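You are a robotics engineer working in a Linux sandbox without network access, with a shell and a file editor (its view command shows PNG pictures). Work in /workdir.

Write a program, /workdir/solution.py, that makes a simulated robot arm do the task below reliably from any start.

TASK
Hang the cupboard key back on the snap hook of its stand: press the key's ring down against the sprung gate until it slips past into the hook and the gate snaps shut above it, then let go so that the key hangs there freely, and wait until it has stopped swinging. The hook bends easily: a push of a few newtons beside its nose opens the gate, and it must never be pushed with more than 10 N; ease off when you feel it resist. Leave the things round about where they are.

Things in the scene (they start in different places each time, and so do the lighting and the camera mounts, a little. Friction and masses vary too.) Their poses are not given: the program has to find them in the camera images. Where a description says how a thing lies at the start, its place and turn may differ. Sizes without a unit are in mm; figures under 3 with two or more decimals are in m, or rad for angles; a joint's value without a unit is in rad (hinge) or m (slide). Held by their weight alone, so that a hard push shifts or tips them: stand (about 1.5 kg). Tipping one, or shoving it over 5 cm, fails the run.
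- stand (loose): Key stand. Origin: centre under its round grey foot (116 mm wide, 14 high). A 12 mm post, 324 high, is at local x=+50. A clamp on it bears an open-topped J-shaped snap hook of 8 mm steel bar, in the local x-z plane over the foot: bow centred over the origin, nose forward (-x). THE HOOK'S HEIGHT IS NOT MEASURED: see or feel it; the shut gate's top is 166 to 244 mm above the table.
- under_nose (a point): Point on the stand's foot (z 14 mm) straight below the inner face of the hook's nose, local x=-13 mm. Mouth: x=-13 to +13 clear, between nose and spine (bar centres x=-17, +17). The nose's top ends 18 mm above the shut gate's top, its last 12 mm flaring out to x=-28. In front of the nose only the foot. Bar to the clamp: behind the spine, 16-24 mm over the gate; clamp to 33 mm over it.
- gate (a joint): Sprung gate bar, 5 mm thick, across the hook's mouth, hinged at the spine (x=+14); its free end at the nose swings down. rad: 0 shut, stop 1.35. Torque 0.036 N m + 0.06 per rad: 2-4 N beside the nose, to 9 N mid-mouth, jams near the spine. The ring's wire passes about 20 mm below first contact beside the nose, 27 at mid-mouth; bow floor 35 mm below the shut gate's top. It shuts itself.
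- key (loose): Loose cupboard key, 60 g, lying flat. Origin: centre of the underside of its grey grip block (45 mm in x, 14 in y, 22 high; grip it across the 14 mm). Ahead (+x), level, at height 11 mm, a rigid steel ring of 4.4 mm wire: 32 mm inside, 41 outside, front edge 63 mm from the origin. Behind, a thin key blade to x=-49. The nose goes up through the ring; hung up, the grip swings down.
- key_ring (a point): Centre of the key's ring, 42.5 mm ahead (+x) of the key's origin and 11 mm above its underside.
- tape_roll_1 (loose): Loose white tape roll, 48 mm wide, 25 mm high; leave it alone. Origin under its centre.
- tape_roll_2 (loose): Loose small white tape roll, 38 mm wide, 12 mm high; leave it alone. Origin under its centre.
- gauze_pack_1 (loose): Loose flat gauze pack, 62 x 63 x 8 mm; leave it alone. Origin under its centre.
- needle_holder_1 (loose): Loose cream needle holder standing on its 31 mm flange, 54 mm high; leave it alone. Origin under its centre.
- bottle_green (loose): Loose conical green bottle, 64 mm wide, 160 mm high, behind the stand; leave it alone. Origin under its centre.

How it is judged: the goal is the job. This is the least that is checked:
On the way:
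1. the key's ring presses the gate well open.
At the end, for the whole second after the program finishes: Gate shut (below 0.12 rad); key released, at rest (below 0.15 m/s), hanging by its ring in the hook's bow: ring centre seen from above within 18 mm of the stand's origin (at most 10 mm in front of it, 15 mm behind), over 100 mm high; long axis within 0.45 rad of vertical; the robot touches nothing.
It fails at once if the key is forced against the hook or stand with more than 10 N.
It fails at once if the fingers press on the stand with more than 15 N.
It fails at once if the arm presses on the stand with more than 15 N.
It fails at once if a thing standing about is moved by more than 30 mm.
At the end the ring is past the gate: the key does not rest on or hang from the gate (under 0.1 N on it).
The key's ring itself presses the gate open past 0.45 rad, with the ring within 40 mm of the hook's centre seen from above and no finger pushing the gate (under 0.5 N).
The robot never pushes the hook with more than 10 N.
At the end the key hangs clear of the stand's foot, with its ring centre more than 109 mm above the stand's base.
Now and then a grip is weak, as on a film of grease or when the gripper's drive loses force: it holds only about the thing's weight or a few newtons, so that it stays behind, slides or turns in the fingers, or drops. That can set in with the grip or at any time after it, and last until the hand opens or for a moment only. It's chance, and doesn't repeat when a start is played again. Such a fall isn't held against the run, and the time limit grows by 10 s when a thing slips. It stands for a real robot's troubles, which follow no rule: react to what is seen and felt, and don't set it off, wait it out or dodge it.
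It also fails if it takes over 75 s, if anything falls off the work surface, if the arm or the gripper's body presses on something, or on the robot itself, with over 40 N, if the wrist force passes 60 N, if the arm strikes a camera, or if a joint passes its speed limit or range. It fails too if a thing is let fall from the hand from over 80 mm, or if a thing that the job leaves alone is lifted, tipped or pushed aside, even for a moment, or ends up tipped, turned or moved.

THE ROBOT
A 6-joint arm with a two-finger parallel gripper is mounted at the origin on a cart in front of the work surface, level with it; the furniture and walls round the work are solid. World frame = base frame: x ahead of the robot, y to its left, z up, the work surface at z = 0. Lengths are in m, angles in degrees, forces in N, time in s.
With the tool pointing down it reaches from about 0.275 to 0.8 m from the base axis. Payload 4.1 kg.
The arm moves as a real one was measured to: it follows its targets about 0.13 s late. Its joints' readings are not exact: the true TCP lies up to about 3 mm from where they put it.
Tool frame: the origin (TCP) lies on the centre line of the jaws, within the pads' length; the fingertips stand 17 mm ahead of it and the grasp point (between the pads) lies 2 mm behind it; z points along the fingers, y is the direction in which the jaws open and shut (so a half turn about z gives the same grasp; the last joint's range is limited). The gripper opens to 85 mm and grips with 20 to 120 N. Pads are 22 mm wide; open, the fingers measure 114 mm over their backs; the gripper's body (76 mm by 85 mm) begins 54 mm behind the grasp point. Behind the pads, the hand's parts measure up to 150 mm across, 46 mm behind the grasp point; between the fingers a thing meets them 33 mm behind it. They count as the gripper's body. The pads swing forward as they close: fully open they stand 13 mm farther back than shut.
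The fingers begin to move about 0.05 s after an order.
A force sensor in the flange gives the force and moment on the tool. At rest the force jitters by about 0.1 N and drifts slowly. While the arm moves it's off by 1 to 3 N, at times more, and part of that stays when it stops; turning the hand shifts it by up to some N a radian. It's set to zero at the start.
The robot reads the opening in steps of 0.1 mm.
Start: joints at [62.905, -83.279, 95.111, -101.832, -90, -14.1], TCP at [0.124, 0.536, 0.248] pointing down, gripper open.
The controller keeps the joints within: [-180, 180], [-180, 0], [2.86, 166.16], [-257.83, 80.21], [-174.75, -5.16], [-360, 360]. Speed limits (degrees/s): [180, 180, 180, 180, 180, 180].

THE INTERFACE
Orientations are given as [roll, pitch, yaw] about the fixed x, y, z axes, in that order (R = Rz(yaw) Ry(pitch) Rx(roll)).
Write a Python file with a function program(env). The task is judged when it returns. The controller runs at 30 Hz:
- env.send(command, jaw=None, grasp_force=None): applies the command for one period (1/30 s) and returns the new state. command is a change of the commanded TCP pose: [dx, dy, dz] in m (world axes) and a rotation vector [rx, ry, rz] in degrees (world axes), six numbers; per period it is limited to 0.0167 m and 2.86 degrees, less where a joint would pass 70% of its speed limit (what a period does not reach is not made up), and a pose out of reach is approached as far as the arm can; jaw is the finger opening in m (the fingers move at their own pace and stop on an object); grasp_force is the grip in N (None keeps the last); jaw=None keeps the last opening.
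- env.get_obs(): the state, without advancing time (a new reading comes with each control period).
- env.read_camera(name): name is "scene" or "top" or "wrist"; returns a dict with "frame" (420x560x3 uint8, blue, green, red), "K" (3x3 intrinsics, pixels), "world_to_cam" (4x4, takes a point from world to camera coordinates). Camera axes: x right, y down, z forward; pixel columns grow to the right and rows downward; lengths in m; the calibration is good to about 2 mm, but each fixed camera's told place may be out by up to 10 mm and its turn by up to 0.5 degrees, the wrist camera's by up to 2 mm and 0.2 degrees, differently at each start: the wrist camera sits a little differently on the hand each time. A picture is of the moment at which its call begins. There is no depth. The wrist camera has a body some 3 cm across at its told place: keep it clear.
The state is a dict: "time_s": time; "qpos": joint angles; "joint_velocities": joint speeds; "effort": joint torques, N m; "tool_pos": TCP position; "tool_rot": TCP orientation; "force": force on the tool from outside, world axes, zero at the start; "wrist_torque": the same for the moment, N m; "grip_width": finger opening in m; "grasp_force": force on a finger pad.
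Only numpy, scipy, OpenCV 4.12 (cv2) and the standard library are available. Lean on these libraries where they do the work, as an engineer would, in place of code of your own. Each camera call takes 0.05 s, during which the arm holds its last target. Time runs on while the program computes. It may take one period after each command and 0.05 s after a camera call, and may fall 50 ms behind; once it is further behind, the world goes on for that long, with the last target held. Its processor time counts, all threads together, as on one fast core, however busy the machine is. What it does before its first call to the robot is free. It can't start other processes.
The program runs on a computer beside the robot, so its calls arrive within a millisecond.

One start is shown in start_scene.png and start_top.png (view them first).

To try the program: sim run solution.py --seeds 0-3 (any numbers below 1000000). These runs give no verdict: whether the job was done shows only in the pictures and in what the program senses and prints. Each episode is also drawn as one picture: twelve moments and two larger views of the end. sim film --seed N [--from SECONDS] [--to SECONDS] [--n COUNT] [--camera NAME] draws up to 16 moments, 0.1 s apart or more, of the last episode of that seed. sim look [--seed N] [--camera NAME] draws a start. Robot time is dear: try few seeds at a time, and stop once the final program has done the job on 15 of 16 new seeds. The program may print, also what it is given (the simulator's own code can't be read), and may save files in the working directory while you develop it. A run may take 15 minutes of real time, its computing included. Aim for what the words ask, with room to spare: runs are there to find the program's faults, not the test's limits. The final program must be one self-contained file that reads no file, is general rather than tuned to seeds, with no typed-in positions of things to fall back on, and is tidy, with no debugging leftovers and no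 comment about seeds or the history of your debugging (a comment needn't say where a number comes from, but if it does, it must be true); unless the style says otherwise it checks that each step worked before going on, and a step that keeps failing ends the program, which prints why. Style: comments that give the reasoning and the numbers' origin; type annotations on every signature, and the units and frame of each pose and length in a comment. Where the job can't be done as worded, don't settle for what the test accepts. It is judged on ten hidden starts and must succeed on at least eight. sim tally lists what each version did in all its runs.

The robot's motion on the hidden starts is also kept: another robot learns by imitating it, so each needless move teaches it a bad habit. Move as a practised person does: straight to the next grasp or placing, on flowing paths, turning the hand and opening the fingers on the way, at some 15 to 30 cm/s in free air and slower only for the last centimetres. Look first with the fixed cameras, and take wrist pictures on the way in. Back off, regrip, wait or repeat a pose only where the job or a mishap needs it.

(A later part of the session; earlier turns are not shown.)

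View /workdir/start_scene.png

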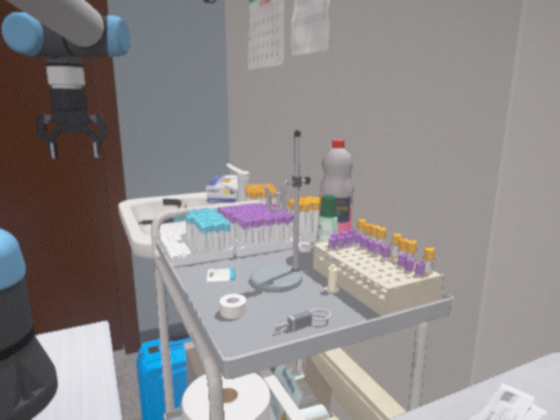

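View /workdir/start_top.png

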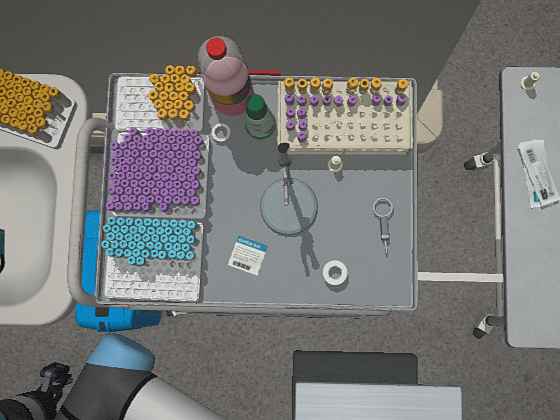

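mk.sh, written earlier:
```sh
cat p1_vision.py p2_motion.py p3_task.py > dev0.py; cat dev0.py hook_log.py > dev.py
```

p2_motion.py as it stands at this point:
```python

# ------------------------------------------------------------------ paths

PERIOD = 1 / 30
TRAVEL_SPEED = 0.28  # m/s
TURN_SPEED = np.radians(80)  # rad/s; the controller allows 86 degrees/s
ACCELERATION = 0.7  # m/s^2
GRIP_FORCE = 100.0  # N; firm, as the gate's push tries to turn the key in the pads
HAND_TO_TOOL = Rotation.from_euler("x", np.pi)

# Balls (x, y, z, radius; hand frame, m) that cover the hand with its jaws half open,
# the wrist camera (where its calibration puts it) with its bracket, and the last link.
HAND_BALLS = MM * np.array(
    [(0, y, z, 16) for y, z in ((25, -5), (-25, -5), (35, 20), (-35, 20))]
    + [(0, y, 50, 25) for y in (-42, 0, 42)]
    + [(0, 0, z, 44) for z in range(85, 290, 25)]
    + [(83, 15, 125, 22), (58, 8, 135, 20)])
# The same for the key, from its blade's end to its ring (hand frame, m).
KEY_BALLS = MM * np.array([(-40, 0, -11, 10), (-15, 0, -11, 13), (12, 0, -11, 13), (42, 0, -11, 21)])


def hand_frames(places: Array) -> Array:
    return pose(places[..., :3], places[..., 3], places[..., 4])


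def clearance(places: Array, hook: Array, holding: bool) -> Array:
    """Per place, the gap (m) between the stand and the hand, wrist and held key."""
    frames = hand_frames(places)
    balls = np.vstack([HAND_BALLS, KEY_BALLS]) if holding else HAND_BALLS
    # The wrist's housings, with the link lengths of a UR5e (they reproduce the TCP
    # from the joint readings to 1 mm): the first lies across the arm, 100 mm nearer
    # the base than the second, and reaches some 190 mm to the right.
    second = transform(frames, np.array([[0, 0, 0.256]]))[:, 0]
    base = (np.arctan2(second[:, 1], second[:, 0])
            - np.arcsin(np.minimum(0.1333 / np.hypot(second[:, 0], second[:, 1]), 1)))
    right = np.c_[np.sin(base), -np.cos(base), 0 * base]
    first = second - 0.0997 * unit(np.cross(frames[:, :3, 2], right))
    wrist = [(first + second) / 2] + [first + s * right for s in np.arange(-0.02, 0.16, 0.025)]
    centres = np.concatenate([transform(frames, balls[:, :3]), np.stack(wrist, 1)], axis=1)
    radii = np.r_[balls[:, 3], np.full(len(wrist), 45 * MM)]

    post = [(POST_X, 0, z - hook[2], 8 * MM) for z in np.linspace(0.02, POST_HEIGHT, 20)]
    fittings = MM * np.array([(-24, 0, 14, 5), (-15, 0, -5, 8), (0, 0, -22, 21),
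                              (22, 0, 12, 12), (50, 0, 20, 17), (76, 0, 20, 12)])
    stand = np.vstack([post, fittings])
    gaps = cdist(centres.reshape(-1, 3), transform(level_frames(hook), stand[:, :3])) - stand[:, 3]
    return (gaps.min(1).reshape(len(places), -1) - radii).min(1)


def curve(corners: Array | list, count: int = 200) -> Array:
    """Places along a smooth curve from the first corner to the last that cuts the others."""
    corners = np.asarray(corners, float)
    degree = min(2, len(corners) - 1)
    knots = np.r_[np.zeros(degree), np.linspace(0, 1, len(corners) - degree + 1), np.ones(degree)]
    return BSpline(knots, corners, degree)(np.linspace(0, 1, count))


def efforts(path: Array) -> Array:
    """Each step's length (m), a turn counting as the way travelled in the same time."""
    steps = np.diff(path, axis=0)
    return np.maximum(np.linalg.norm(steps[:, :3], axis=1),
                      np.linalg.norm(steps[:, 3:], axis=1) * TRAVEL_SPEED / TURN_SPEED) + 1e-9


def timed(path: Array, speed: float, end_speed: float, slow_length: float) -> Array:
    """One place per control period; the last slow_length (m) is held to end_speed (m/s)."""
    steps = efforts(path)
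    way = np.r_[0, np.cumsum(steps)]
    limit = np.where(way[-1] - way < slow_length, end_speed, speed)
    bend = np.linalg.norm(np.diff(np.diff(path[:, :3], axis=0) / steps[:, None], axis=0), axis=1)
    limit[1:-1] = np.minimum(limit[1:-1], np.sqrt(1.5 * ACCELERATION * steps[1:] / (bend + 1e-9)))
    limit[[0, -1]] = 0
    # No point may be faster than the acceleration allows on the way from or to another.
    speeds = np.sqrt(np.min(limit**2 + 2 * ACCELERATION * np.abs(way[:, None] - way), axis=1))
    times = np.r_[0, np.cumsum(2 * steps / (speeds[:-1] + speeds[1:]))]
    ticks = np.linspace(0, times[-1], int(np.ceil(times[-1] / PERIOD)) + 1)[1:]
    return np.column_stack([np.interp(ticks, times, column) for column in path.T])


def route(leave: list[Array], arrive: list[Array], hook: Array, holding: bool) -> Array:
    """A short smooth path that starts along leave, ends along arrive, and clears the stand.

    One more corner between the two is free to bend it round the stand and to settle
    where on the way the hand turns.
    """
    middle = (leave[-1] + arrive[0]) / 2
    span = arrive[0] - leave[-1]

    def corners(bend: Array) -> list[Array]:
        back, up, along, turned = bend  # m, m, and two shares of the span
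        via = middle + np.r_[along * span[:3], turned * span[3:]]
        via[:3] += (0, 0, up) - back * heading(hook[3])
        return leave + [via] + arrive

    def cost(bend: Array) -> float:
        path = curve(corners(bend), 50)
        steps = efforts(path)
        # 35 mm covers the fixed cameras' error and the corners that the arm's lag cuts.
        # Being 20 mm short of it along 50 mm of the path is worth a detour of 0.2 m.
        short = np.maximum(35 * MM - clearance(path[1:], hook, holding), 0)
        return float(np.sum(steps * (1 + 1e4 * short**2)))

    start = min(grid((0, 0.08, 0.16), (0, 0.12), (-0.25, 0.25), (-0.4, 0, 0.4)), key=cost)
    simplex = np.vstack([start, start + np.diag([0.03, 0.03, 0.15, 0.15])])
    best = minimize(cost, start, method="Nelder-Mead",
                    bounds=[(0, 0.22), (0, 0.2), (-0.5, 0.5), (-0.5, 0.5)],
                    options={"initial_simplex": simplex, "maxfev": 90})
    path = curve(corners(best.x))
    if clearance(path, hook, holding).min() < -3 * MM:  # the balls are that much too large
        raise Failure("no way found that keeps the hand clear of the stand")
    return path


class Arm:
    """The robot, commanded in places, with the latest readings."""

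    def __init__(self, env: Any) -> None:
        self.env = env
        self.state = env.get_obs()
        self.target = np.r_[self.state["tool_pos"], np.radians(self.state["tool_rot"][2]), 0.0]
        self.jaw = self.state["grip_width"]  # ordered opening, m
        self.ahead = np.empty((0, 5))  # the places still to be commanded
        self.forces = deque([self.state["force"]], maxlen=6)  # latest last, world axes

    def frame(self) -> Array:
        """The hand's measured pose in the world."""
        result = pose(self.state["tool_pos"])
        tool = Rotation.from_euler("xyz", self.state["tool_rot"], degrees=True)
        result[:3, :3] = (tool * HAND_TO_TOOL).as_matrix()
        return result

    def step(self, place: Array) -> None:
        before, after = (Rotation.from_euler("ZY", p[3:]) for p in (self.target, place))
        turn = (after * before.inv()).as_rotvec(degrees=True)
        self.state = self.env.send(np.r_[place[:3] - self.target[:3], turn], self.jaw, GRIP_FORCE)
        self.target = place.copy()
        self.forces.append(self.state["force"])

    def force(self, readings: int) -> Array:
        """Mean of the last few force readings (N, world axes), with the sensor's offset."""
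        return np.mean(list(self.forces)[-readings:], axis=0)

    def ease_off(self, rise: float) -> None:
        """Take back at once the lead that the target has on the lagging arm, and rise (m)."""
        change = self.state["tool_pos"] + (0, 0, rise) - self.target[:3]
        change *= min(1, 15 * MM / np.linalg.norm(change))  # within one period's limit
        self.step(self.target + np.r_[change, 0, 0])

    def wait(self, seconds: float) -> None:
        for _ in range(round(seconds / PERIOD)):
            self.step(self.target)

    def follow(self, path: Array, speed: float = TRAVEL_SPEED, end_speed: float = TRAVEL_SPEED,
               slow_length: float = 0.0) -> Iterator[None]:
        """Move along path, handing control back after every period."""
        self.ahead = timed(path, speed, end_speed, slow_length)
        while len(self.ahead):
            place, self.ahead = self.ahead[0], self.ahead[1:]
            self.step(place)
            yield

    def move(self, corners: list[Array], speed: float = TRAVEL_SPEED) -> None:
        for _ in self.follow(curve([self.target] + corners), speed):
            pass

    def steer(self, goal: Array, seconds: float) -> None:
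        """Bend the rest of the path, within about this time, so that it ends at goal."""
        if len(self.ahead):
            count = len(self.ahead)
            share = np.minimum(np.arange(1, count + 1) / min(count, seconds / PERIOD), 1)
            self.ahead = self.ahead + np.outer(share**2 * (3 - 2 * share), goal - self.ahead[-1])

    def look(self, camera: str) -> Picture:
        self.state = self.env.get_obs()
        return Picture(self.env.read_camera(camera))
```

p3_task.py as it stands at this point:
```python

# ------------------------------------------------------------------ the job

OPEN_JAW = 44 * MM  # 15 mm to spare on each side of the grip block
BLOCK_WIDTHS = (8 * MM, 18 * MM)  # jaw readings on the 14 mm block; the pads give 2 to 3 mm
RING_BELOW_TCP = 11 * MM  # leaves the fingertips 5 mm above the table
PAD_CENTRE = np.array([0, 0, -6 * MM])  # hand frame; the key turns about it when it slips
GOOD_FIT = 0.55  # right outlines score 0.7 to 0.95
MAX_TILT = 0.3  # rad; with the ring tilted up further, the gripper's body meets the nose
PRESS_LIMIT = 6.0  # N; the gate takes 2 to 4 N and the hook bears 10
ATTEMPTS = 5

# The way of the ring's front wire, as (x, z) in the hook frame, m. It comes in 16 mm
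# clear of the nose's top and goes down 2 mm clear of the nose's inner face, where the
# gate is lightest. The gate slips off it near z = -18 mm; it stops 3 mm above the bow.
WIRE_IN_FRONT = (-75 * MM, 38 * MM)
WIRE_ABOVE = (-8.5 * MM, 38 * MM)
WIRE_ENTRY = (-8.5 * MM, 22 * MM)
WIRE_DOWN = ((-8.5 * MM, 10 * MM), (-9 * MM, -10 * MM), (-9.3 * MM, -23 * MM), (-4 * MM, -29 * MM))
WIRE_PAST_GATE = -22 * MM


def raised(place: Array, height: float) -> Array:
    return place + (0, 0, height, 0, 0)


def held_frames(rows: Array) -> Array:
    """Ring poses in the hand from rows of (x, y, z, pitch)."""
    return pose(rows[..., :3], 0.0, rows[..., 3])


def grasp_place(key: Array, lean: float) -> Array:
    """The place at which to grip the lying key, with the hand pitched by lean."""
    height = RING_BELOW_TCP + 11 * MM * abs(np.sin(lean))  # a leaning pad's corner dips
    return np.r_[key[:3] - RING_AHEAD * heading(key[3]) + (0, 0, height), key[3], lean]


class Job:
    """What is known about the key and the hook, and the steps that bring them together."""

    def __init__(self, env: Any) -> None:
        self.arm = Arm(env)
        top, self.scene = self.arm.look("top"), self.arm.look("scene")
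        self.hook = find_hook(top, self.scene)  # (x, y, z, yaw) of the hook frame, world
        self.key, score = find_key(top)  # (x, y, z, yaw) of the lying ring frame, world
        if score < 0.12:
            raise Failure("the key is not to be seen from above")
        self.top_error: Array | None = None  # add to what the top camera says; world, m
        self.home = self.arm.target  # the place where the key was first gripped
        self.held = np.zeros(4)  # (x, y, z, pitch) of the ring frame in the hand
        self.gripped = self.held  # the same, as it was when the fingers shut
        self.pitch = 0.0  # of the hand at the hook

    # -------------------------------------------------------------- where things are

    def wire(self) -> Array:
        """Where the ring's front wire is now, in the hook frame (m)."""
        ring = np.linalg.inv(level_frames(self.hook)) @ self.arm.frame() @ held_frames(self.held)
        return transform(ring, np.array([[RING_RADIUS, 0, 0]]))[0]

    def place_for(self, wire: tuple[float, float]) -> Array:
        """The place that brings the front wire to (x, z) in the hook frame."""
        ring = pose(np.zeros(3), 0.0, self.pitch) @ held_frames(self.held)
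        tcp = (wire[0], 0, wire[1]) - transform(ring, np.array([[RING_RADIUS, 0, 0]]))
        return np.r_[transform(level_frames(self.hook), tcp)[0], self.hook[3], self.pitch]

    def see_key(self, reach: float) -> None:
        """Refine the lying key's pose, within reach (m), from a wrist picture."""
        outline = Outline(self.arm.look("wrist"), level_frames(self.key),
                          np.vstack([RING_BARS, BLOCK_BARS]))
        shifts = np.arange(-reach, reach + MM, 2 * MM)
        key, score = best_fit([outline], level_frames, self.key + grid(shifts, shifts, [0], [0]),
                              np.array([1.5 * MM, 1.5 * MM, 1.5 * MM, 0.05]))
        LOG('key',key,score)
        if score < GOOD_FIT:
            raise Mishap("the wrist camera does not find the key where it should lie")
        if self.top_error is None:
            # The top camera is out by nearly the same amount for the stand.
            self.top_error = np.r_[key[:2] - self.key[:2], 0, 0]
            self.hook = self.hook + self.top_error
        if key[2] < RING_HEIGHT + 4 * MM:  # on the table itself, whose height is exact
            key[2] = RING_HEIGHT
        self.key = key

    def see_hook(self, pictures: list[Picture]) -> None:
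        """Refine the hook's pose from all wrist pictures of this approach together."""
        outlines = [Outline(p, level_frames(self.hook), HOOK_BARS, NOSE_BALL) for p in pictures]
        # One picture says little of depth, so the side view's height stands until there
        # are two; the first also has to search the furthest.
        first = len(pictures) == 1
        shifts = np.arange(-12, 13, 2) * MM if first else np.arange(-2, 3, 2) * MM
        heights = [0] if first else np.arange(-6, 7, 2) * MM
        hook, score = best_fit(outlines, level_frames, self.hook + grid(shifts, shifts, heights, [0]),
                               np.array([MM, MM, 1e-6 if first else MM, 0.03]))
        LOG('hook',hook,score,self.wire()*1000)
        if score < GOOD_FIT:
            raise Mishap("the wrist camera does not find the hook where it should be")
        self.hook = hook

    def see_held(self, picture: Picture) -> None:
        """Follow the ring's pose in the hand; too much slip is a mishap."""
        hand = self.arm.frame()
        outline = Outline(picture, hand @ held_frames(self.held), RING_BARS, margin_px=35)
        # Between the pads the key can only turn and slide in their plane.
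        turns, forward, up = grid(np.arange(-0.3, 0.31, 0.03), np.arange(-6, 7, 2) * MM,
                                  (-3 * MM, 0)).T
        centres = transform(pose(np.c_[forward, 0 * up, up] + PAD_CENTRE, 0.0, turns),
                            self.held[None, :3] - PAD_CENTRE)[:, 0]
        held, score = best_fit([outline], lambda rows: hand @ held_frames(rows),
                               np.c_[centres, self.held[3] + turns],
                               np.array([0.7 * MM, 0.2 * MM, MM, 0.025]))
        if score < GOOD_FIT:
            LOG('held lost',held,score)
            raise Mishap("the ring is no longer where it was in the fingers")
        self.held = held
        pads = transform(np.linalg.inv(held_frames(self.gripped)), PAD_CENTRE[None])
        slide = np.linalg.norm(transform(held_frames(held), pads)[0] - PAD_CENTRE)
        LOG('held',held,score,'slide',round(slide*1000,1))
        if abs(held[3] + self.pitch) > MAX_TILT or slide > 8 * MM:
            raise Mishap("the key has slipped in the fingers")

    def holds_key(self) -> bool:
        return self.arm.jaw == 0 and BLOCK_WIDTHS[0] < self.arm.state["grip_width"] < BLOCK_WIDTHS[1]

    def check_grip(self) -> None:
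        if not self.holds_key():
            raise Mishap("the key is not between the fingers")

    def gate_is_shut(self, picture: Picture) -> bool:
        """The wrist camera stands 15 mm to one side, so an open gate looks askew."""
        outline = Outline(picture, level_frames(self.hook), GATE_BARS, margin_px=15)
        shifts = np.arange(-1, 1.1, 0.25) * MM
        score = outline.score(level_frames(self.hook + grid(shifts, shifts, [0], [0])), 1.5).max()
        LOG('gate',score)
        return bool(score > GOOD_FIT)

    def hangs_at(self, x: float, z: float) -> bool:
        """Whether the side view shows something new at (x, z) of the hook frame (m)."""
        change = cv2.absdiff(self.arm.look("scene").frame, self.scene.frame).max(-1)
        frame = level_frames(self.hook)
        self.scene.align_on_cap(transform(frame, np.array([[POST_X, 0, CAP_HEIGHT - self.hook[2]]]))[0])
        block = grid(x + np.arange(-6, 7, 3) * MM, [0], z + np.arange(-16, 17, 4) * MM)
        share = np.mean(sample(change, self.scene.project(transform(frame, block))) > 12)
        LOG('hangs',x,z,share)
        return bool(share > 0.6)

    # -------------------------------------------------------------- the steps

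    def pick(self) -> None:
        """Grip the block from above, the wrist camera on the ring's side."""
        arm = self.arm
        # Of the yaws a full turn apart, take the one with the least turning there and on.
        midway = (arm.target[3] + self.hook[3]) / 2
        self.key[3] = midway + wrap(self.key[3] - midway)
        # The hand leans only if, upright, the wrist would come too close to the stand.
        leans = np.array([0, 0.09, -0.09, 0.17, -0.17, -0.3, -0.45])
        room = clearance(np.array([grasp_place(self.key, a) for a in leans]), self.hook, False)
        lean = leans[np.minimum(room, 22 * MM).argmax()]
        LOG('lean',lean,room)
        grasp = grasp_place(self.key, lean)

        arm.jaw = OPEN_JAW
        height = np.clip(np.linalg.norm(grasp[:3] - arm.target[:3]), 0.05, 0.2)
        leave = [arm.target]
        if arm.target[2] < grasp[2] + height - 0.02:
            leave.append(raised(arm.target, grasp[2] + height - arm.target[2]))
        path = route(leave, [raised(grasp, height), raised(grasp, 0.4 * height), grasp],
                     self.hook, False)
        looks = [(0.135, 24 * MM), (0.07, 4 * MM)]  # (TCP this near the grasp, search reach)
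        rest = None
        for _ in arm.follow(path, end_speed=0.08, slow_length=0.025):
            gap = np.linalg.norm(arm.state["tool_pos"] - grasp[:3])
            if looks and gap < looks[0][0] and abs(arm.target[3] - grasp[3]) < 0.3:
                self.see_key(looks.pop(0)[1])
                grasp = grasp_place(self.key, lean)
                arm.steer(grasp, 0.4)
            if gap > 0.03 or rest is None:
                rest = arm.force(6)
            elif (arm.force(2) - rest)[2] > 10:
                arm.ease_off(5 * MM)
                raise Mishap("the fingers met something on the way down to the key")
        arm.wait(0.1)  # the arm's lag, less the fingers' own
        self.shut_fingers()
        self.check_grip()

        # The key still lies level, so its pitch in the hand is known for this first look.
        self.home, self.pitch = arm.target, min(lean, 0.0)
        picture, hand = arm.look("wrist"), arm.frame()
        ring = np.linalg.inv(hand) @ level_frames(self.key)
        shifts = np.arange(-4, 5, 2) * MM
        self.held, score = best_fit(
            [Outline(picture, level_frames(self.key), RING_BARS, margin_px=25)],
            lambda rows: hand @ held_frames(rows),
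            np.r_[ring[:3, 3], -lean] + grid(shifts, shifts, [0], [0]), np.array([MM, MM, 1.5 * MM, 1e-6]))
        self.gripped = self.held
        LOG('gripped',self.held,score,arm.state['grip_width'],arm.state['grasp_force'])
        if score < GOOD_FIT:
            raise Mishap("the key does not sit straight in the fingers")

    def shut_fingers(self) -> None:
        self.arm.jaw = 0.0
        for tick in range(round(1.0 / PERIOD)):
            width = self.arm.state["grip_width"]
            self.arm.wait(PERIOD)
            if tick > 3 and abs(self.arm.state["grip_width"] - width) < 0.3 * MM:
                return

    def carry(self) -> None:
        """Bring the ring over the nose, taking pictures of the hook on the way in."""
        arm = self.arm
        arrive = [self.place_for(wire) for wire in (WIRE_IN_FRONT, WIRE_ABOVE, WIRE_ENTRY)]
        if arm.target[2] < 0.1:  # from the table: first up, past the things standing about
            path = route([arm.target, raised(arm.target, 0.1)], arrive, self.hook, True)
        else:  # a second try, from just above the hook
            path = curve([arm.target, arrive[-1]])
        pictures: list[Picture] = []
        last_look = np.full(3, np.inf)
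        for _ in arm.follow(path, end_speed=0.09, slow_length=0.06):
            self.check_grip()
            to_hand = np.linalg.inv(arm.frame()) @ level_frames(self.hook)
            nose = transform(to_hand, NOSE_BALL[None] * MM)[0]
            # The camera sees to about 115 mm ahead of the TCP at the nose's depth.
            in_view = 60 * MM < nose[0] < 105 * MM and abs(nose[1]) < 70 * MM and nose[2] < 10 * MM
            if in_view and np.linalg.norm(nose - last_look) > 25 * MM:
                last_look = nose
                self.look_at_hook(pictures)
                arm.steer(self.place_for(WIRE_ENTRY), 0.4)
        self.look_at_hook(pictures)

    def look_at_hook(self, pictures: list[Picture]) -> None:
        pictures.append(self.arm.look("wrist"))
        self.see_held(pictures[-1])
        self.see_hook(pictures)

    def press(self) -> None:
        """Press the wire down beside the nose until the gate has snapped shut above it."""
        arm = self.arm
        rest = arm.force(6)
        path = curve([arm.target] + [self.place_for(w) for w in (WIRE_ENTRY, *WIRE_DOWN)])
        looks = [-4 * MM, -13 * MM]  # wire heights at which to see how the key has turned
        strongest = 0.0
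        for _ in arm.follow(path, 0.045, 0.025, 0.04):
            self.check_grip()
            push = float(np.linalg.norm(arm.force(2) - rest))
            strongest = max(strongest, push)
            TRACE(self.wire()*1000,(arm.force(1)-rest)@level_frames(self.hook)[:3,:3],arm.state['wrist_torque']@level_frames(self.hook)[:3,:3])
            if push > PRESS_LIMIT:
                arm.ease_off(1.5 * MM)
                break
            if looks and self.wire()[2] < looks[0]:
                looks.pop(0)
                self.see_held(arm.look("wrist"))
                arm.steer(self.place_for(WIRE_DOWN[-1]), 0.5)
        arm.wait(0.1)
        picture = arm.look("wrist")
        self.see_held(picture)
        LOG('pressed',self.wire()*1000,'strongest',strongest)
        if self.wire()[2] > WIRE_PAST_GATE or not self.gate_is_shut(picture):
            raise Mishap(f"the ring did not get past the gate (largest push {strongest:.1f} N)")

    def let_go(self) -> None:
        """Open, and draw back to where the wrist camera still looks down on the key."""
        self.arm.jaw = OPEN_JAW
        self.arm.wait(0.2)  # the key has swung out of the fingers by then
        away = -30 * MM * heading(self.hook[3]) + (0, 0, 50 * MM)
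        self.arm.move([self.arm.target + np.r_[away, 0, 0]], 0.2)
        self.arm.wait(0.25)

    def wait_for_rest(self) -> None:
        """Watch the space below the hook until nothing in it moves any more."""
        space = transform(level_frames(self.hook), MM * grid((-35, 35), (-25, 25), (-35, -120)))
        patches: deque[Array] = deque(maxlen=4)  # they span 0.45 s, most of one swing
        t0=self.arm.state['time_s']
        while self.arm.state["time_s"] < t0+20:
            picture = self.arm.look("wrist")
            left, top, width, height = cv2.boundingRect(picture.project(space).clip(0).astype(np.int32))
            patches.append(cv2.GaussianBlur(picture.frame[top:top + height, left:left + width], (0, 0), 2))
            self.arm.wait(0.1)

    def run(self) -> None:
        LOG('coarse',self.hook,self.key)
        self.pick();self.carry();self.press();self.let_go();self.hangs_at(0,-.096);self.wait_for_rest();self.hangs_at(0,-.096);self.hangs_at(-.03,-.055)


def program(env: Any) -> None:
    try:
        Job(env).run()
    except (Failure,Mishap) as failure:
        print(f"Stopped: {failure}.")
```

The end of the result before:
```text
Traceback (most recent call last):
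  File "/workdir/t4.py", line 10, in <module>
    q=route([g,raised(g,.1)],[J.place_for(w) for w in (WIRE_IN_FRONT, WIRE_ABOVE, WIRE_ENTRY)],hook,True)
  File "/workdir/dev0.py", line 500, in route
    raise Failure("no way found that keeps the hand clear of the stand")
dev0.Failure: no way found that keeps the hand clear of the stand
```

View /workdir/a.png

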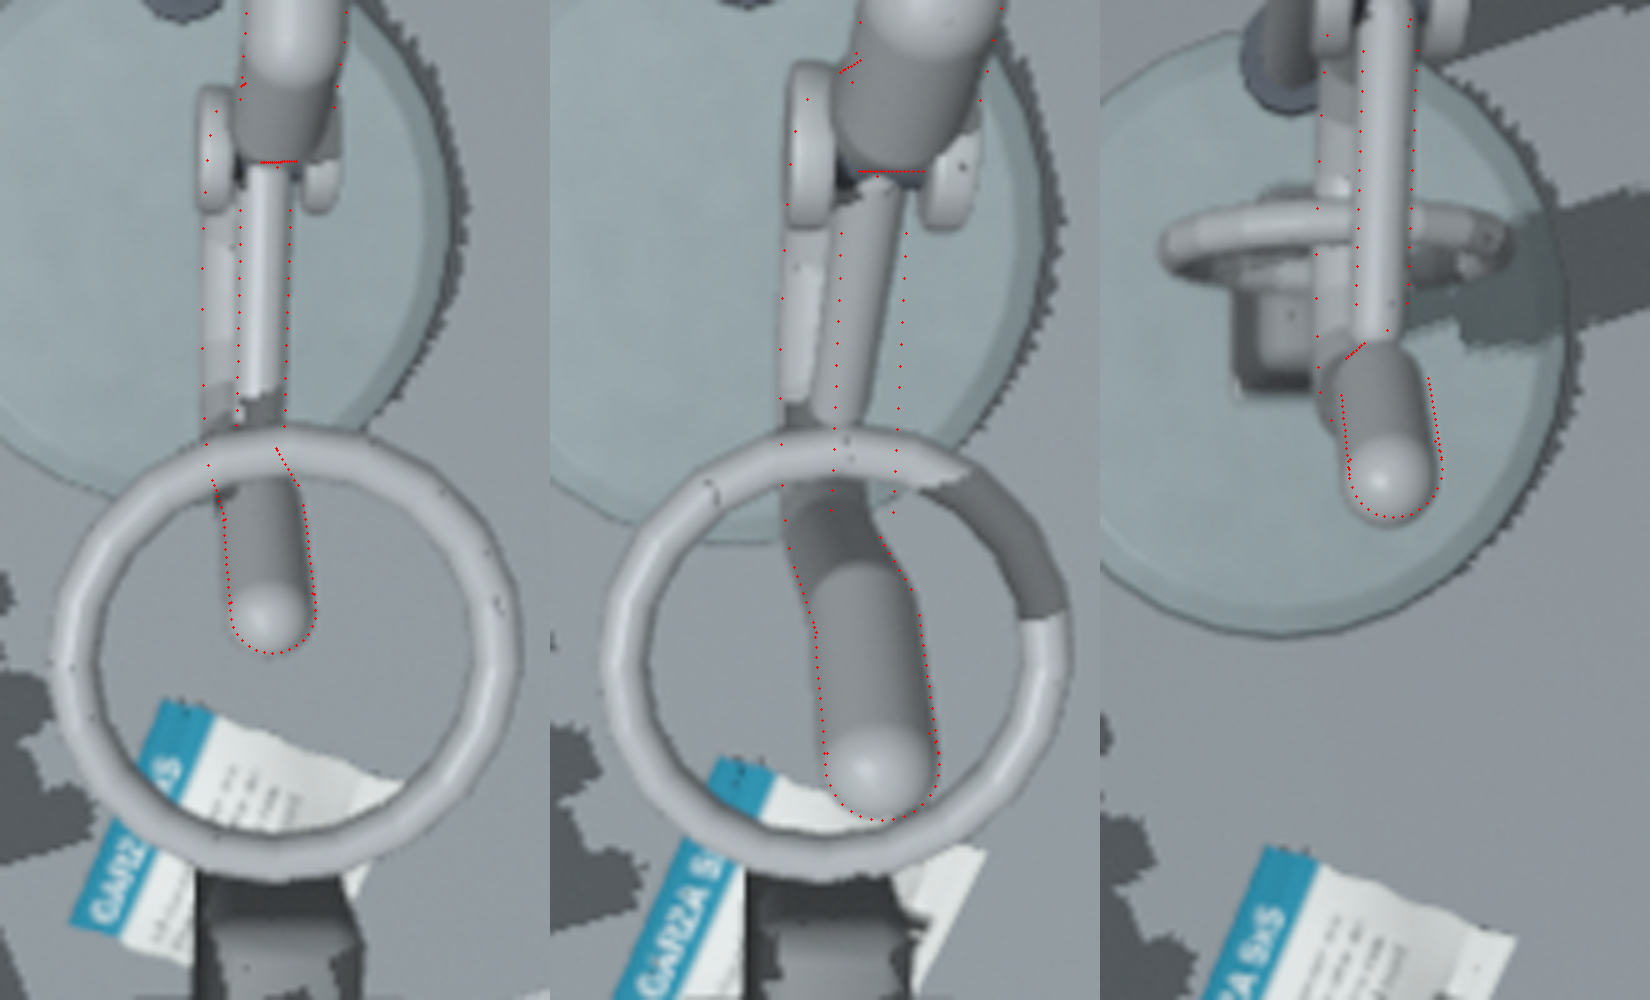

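```bash
cd /workdir; python3 - <<'E'
s=open('p2_motion.py').read()
s=s.replace("KEY_BALLS = MM * np.array([(-40, 0, -11, 10), (-15, 0, -11, 13), (12, 0, -11, 13), (42, 0, -11, 21)])",
"""KEY_BALLS = MM * np.array([(-40, 0, -11, 10), (-15, 0, -11, 13), (12, 0, -11, 13)]
                          + [(42.5 + x, y, -11, 4) for x, y in zip(*arc(18, -2.4, 2.4, 7))])""")
open('p2_motion.py','w').write(s)
E
sh mk.sh; python3 t4.py
```

View /workdir/a.png

```text
0 0.045 0.0 grasp 54 p1 35 p2 33 T 3.1 3.1 minx 0.392 maxz 0.25
1 0.056 0.17 grasp 14 p1 14 p2 14 T 3.3 2.9 minx 0.305 maxz 0.25
2 0.055 0.0 grasp 171 p1 64 p2 33 T 3.7 2.5 minx 0.386 maxz 0.25
3 0.056 0.0 grasp 105 p1 48 p2 33 T 3.5 2.0 minx 0.365 maxz 0.25
4 0.051 0.0 grasp 66 p1 42 p2 33 T 3.3 2.0 minx 0.389 maxz 0.25
5 0.053 0.0 grasp 126 p1 81 p2 36 T 3.4 2.1 minx 0.389 maxz 0.25
6 0.044 0.0 grasp 121 p1 63 p2 32 T 3.5 2.2 minx 0.365 maxz 0.25
7 0.056 0.0 grasp 59 p1 34 p2 33 T 3.6 3.2 minx 0.343 maxz 0.25
8 0.044 0.0 grasp 139 p1 63 p2 34 T 3.4 2.1 minx 0.381 maxz 0.25
9 0.04 0.0 grasp 60 p1 51 p2 33 T 3.3 2.0 minx 0.413 maxz 0.25
10 0.055 0.0 grasp 120 p1 77 p2 33 T 3.4 2.5 minx 0.368 maxz 0.25
11 0.058 0.0 grasp 29 p1 26 p2 25 T 3.9 2.5 minx 0.285 maxz 0.25
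12 0.055 0.0 grasp 75 p1 34 p2 33 T 3.6 2.0 minx 0.347 maxz 0.25
13 0.055 0.0 grasp 55 p1 33 p2 31 T 3.1 2.0 minx 0.378 maxz 0.25
14 0.055 0.0 grasp 86 p1 73 p2 33 T 3.1 2.7 minx 0.411 maxz 0.25
15 0.055 0.0 grasp 89 p1 69 p2 32 T 4.0 2.6 minx 0.379 maxz 0.25
16 0.054 0.0 grasp 127 p1 92 p2 33 T 3.6 2.3 minx 0.378 maxz 0.25
17 0.055 0.0 grasp 43 p1 26 p2 25 T 3.8 2.4 minx 0.316 maxz 0.33
18 0.054 0.0 grasp 40 p1 40 p2 32 T 3.6 2.3 minx 0.311 maxz 0.25
19 0.055 0.0 grasp 99 p1 61 p2 33 T 3.4 2.5 minx 0.394 maxz 0.25
20 0.056 0.0 grasp 51 p1 32 p2 34 T 3.4 3.4 minx 0.333 maxz 0.25
21 0.057 0.0 grasp 44 p1 26 p2 29 T 3.4 2.2 minx 0.381 maxz 0.25
22 0.055 0.0 grasp 69 p1 33 p2 33 T 3.5 3.4 minx 0.375 maxz 0.25
23 0.056 0.0 grasp 142 p1 86 p2 33 T 3.6 2.3 minx 0.358 maxz 0.25
24 0.055 0.0 grasp 76 p1 34 p2 33 T 3.5 2.6 minx 0.337 maxz 0.25
25 0.057 0.0 grasp 29 p1 28 p2 28 T 3.4 2.0 minx 0.338 maxz 0.25
26 0.055 0.0 grasp 106 p1 43 p2 33 T 3.4 3.1 minx 0.388 maxz 0.25
27 0.056 0.0 grasp 120 p1 50 p2 32 T 3.5 2.2 minx 0.406 maxz 0.25
28 0.055 0.0 grasp 143 p1 104 p2 33 T 3.5 2.3 minx 0.431 maxz 0.25
29 0.045 0.0 grasp 121 p1 74 p2 33 T 3.4 2.2 minx 0.391 maxz 0.25
```

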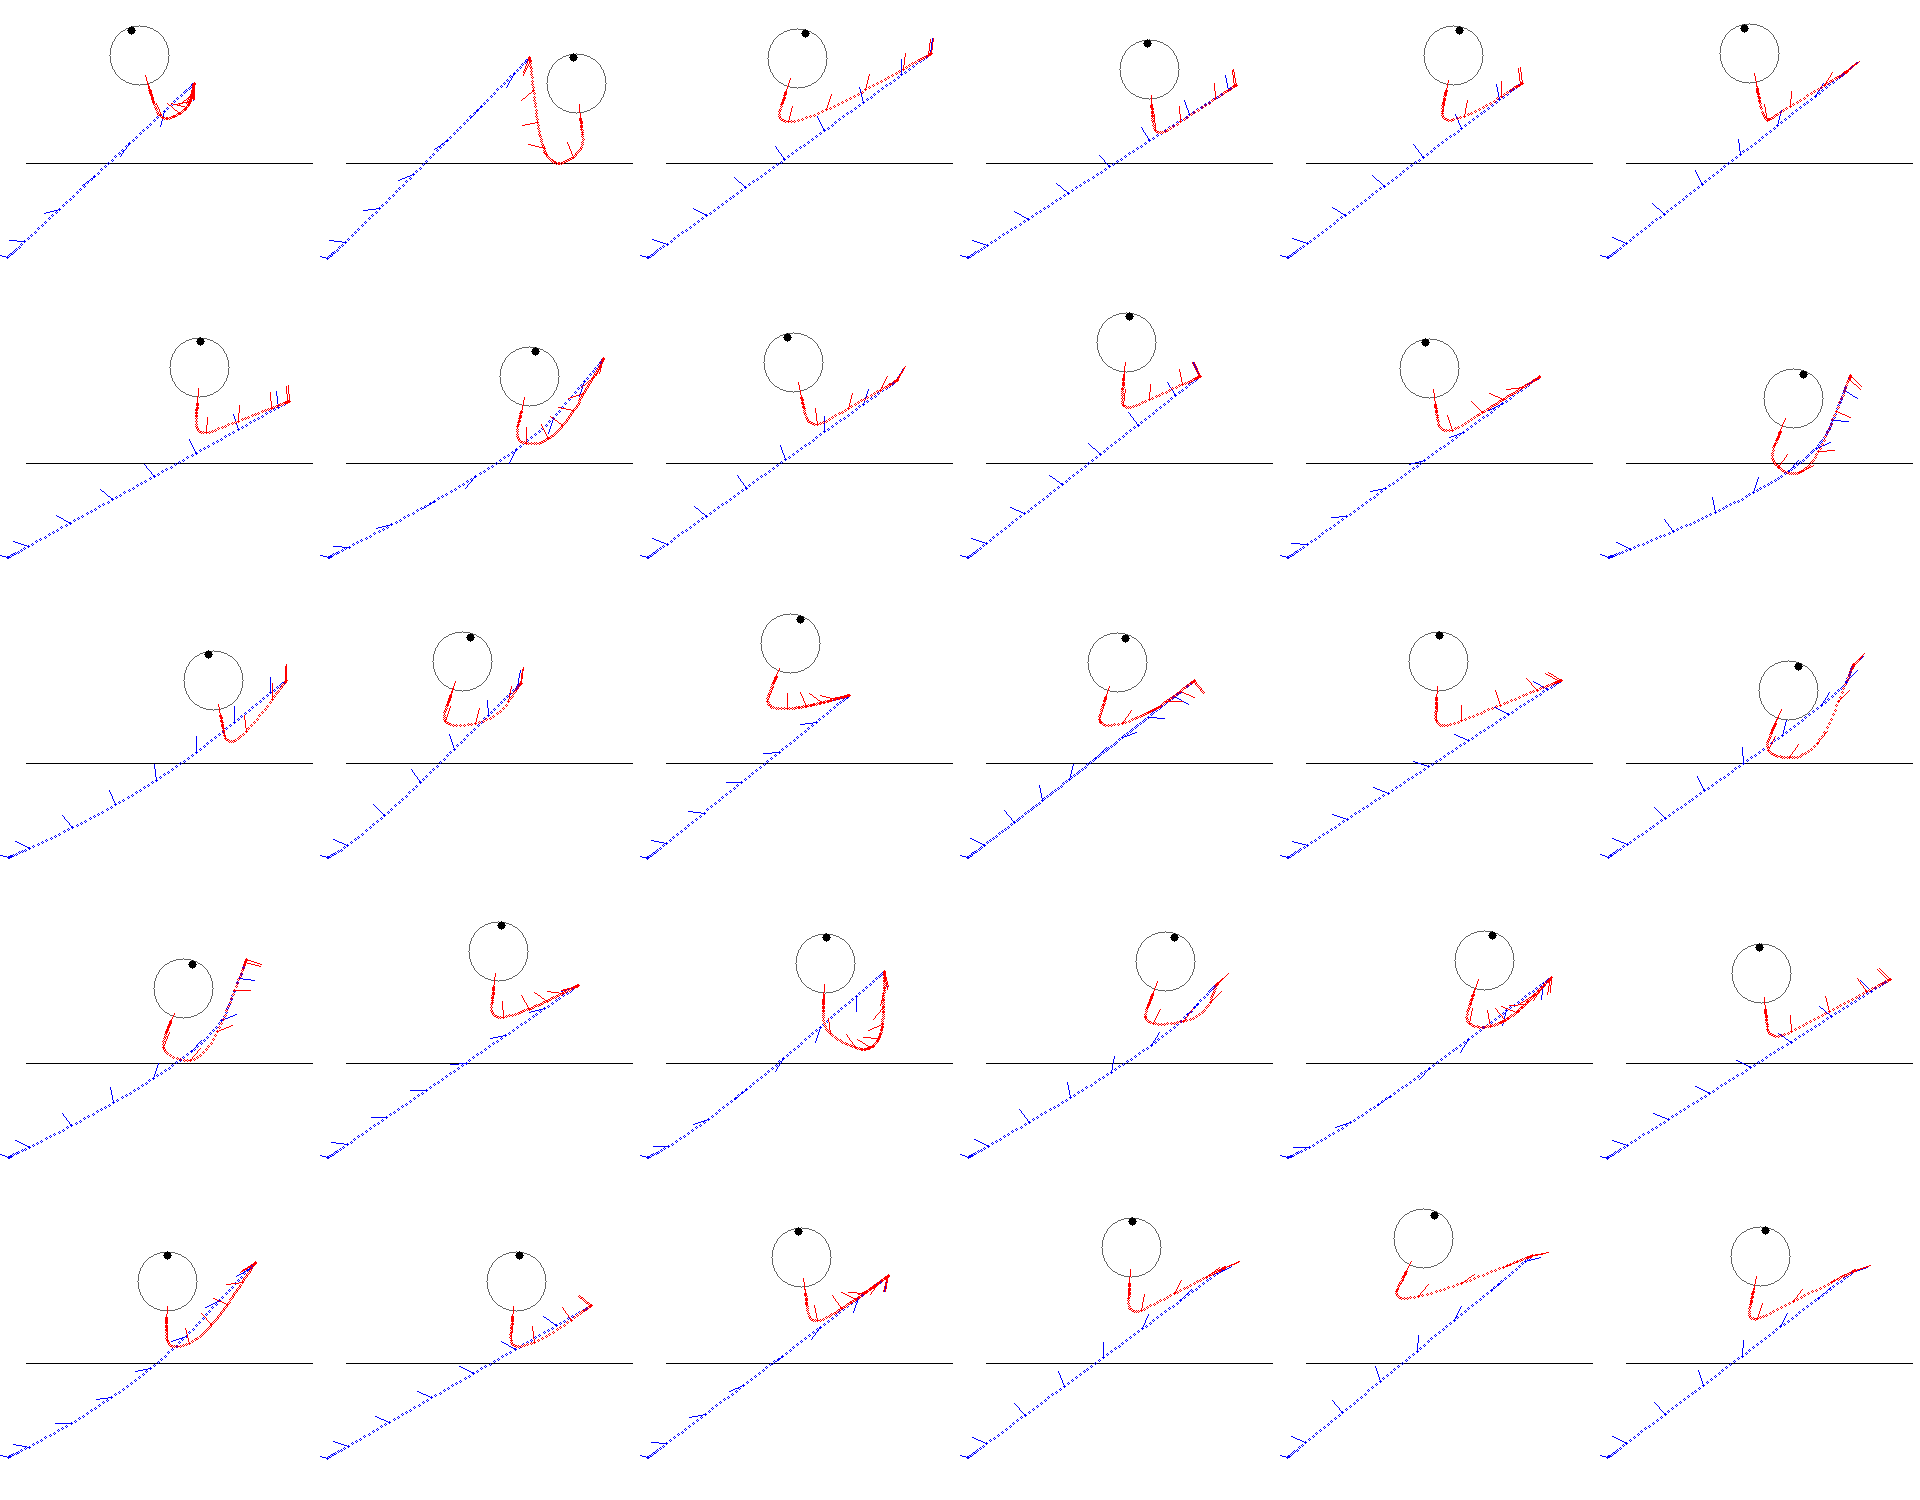

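```bash
cd /workdir; sed -i 's/WIRE_IN_FRONT = (-75/WIRE_IN_FRONT = (-65/' p3_task.py; sed -i 's/(0, 0.2), (-0.5, 0.5), (-0.5, 0.5)/(0, 0.2), (-0.4, 0.25), (-0.5, 0.5)/; s/(-0.25, 0.25), (-0.4, 0, 0.4))/(-0.3, 0.1), (-0.4, 0, 0.35))/' p2_motion.py; sh mk.sh; sim run dev.py --seeds 0-1; sim run dev.py --seeds 20
```

```text
seed 0: stopped at 30.70 s: the program stopped with an error, or used up its computing time (30.7 s, 0.2 s of it while the program computed)
  peaks (forces smoothed over 0.04 s; joint_speed as a share of its limit): {'wrist_N': 6.04, 'joint_speed': 0.43}
  printed:
    Traceback (most recent call last):
      File "/workdir/dev.py", line 876, in program
        _pk.dump(dict(log=e.log,pics=e.pics,trace=np.array(_T)),open(f'/workdir/d/r_{tag}.pkl','wb'))
        ~~~~~~~~^^^^^^^^^^^^^^^^^^^^^^^^^^^^^^^^^^^^^^^^^^^^^^^^^^^^^^^^^^^^^^^^^^^^^^^^^^^^^^^^^^^^^
    OSError: [Errno 27] File too large
    0.16 coarse [0.46   0.057  0.2175 0.1222] [0.47   0.164  0.011  2.7227]
    0.16 lean 0.17 [ 0.0037  0.008   0.0049  0.0155  0.0083 -0.0234 -0.0378]
    2.74 key [0.4643 0.1637 0.009  2.7417] 0.9069205461853289
    3.02 key [0.4639 0.1642 0.0109 2.7297] 0.8952715219470794
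    4.01 gripped [ 0.0443 -0.0004 -0.0049 -0.17  ] 0.810590893668502 0.011248 99.24875736236572
    6.40 held [ 0.0443 -0.0004 -0.0051 -0.2055] 0.8390748072996856 slide 1.8
    6.40 hook [0.4544 0.0576 0.2175 0.1115] 0.8479583196630913 [-70.8609  24.6736  15.0091]
    6.58 held [ 0.0444 -0.0004 -0.0052 -0.2132] 0.8186794736708433 slide 2.2
    6.58 hook [0.4552 0.0581 0.2147 0.1621] 0.8411164294365119 [-58.2522   8.1705  29.288 ]
    6.93 held [ 0.044  -0.0004 -0.0062 -0.1838] 0.816041168733543 slide 1.8
    6.93 hook [0.455  0.0583 0.2154 0.16  ] 0.8270470246313956 [-35.0876   1.2521  37.8344]
    7.32 held [ 0.0438 -0.0003 -0.0073 -0.1589] 0.8174864108946261 slide 1.9
    7.32 hook [0.4551 0.0579 0.2155 0.14  ] 0.7922241733013471 [-10.5651   0.0471  24.3925]
    8.40 held [ 0.0445 -0.0004 -0.0041 -0.2128] 0.8288164121926188 slide 1.1
    8.88 held [ 0.0442 -0.0005 -0.0045 -0.1951] 0.7954886232063961 slide 0.7
    9.53 held [ 0.0442 -0.0005 -0.0054 -0.1705] 0.6802031756325123 slide 0.5
    9.53 pressed [ -4.4032  -0.0263 -29.8715] strongest 3.1335315303309947
    9.53 gate 0.899723064282687
    10.65 hangs 0 -0.096 0.24444444444444444
    30.65 hangs 0 -0.096 1.0
    30.70 hangs -0.03 -0.055 0.0
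    tag 0bdf9
seed 1: stopped at 30.67 s: the program stopped with an error, or used up its computing time (30.67 s, 0.18 s of it while the program computed)
  peaks (forces smoothed over 0.04 s; joint_speed as a share of its limit): {'wrist_N': 6.4, 'joint_speed': 0.54}
  printed:
    Traceback (most recent call last):
      File "/workdir/dev.py", line 876, in program
        _pk.dump(dict(log=e.log,pics=e.pics,trace=np.array(_T)),open(f'/workdir/d/r_{tag}.pkl','wb'))
        ~~~~~~~~^^^^^^^^^^^^^^^^^^^^^^^^^^^^^^^^^^^^^^^^^^^^^^^^^^^^^^^^^^^^^^^^^^^^^^^^^^^^^^^^^^^^^
    OSError: [Errno 27] File too large
    0.15 coarse [0.513  0.282  0.194  0.3142] [0.417  0.175  0.011  3.1765]
    0.15 lean 0.0 [0.0537 0.0604 0.0476 0.0668 0.0433 0.0392 0.0393]
    2.53 key [0.4239 0.1618 0.0086 3.1679] 0.9095963975410589
    2.82 key [0.4237 0.1622 0.009  3.1765] 0.909720430862676
    3.80 gripped [ 0.0431  0.0012 -0.0122  0.    ] 0.929396494496448 0.011543999999999999 98.91065239906311
    5.45 held [ 0.0423  0.0006 -0.0137  0.0618] 0.7530284936324858 slide 1.3
    5.45 hook [0.5157 0.2706 0.194  0.3695] 0.688740552597275 [-94.2848 -15.5353  -9.591 ]
    5.67 held [ 0.0424  0.0006 -0.0144  0.1356] 0.7919917824741756 slide 3.6
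    5.67 hook [0.5181 0.2714 0.1891 0.3761] 0.7623798590600079 [-82.2862 -15.5147   0.2272]
    6.35 held [ 0.0428  0.001  -0.0125  0.0293] 0.9012185985402587 slide 1.0
    6.35 hook [0.5186 0.272  0.1885 0.3514] 0.6923317607487118 [-64.7844 -12.9207  40.0736]
    6.83 held [ 0.0427  0.0009 -0.0133  0.0478] 0.9006433777019328 slide 1.0
    6.83 hook [0.5185 0.2722 0.1884 0.3616] 0.6972869773812653 [-40.9434   0.6727  37.5336]
    7.28 held [ 0.0428  0.0009 -0.013   0.04  ] 0.9324539778112939 slide 1.0
    7.28 hook [0.5186 0.2725 0.1881 0.372 ] 0.7059288925523577 [-10.2702   0.027   26.9145]
    8.37 held [ 0.0428  0.0009 -0.0129  0.0319] 0.9222898501720587 slide 0.8
    8.78 held [ 0.0428  0.0009 -0.0128  0.0348] 0.9173318995338527 slide 0.9
    9.50 held [ 0.043   0.0011 -0.0123  0.0086] 0.7695737103845054 slide 0.3
    9.50 pressed [ -4.2305   0.1397 -27.6225] strongest 3.6348524938268496
    9.50 gate 0.8342836439772039
    10.62 hangs 0 -0.096 0.2222222222222222
    30.62 hangs 0 -0.096 1.0
    30.67 hangs -0.03 -0.055 0.0
    tag 10b63
seed 0 drawn, picture: /workdir/pics/film_34_0.png
seed 1 drawn, picture: /workdir/pics/film_34_1.png
2 run
seed 20: stopped at 31.28 s: the program stopped with an error, or used up its computing time (31.28 s, 0.17 s of it while the program computed)
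  peaks (forces smoothed over 0.04 s; joint_speed as a share of its limit): {'wrist_N': 6.91, 'joint_speed': 0.54}
  printed:
    Traceback (most recent call last):
      File "/workdir/dev.py", line 876, in program
        _pk.dump(dict(log=e.log,pics=e.pics,trace=np.array(_T)),open(f'/workdir/d/r_{tag}.pkl','wb'))
        ~~~~~~~~^^^^^^^^^^^^^^^^^^^^^^^^^^^^^^^^^^^^^^^^^^^^^^^^^^^^^^^^^^^^^^^^^^^^^^^^^^^^^^^^^^^^^
    OSError: [Errno 27] File too large
    0.10 coarse [ 0.497   0.194   0.1775 -0.0349] [0.441  0.069  0.011  3.3859]
    0.10 lean 0.0 [0.0507 0.0556 0.0468 0.0608 0.0445 0.0395 0.0245]
    2.85 key [0.4436 0.0809 0.0106 3.4207] 0.9465904834822054
    3.13 key [0.4432 0.0813 0.0107 3.4148] 0.9477550415223469
    4.12 gripped [ 0.0426  0.0003 -0.0111  0.    ] 0.8962776697253564 0.011543999999999999 98.62772226333618
    7.10 held [ 0.0419 -0.0007 -0.0105 -0.0211] 0.7813343248265554 slide 1.3
    7.10 hook [0.4959 0.1997 0.1775 0.0597] 0.7263962136901972 [-67.9243  -4.9272  35.2417]
    7.42 held [ 0.0418 -0.0011 -0.0118  0.0304] 0.8258353874259334 slide 1.6
    7.42 hook [0.4959 0.1996 0.1783 0.0504] 0.7993899903318389 [-41.4982   6.5262  36.0576]
    7.90 held [ 0.0417 -0.001  -0.0119  0.0269] 0.8258479952187302 slide 1.5
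    7.90 hook [0.496  0.1993 0.1773 0.0441] 0.7847582919122523 [-10.3808   0.0743  26.1974]
    8.98 held [ 0.0416 -0.0013 -0.0128  0.0727] 0.7927431037091509 slide 2.1
    9.33 held [ 0.0425 -0.0001 -0.0085 -0.045 ] 0.7603718708762209 slide 0.9
    10.12 held [ 0.0418 -0.001  -0.0118  0.0352] 0.6665108965417345 slide 1.7
    10.12 pressed [ -5.2082  -0.9269 -33.3626] strongest 4.087308239171569
    10.12 gate 0.7582112953786886
    11.23 hangs 0 -0.096 0.13333333333333333
    31.23 hangs 0 -0.096 1.0
    31.28 hangs -0.03 -0.055 0.0
    tag f1d0a
seed 20 drawn, picture: /workdir/pics/film_35_20.png
1 run
```

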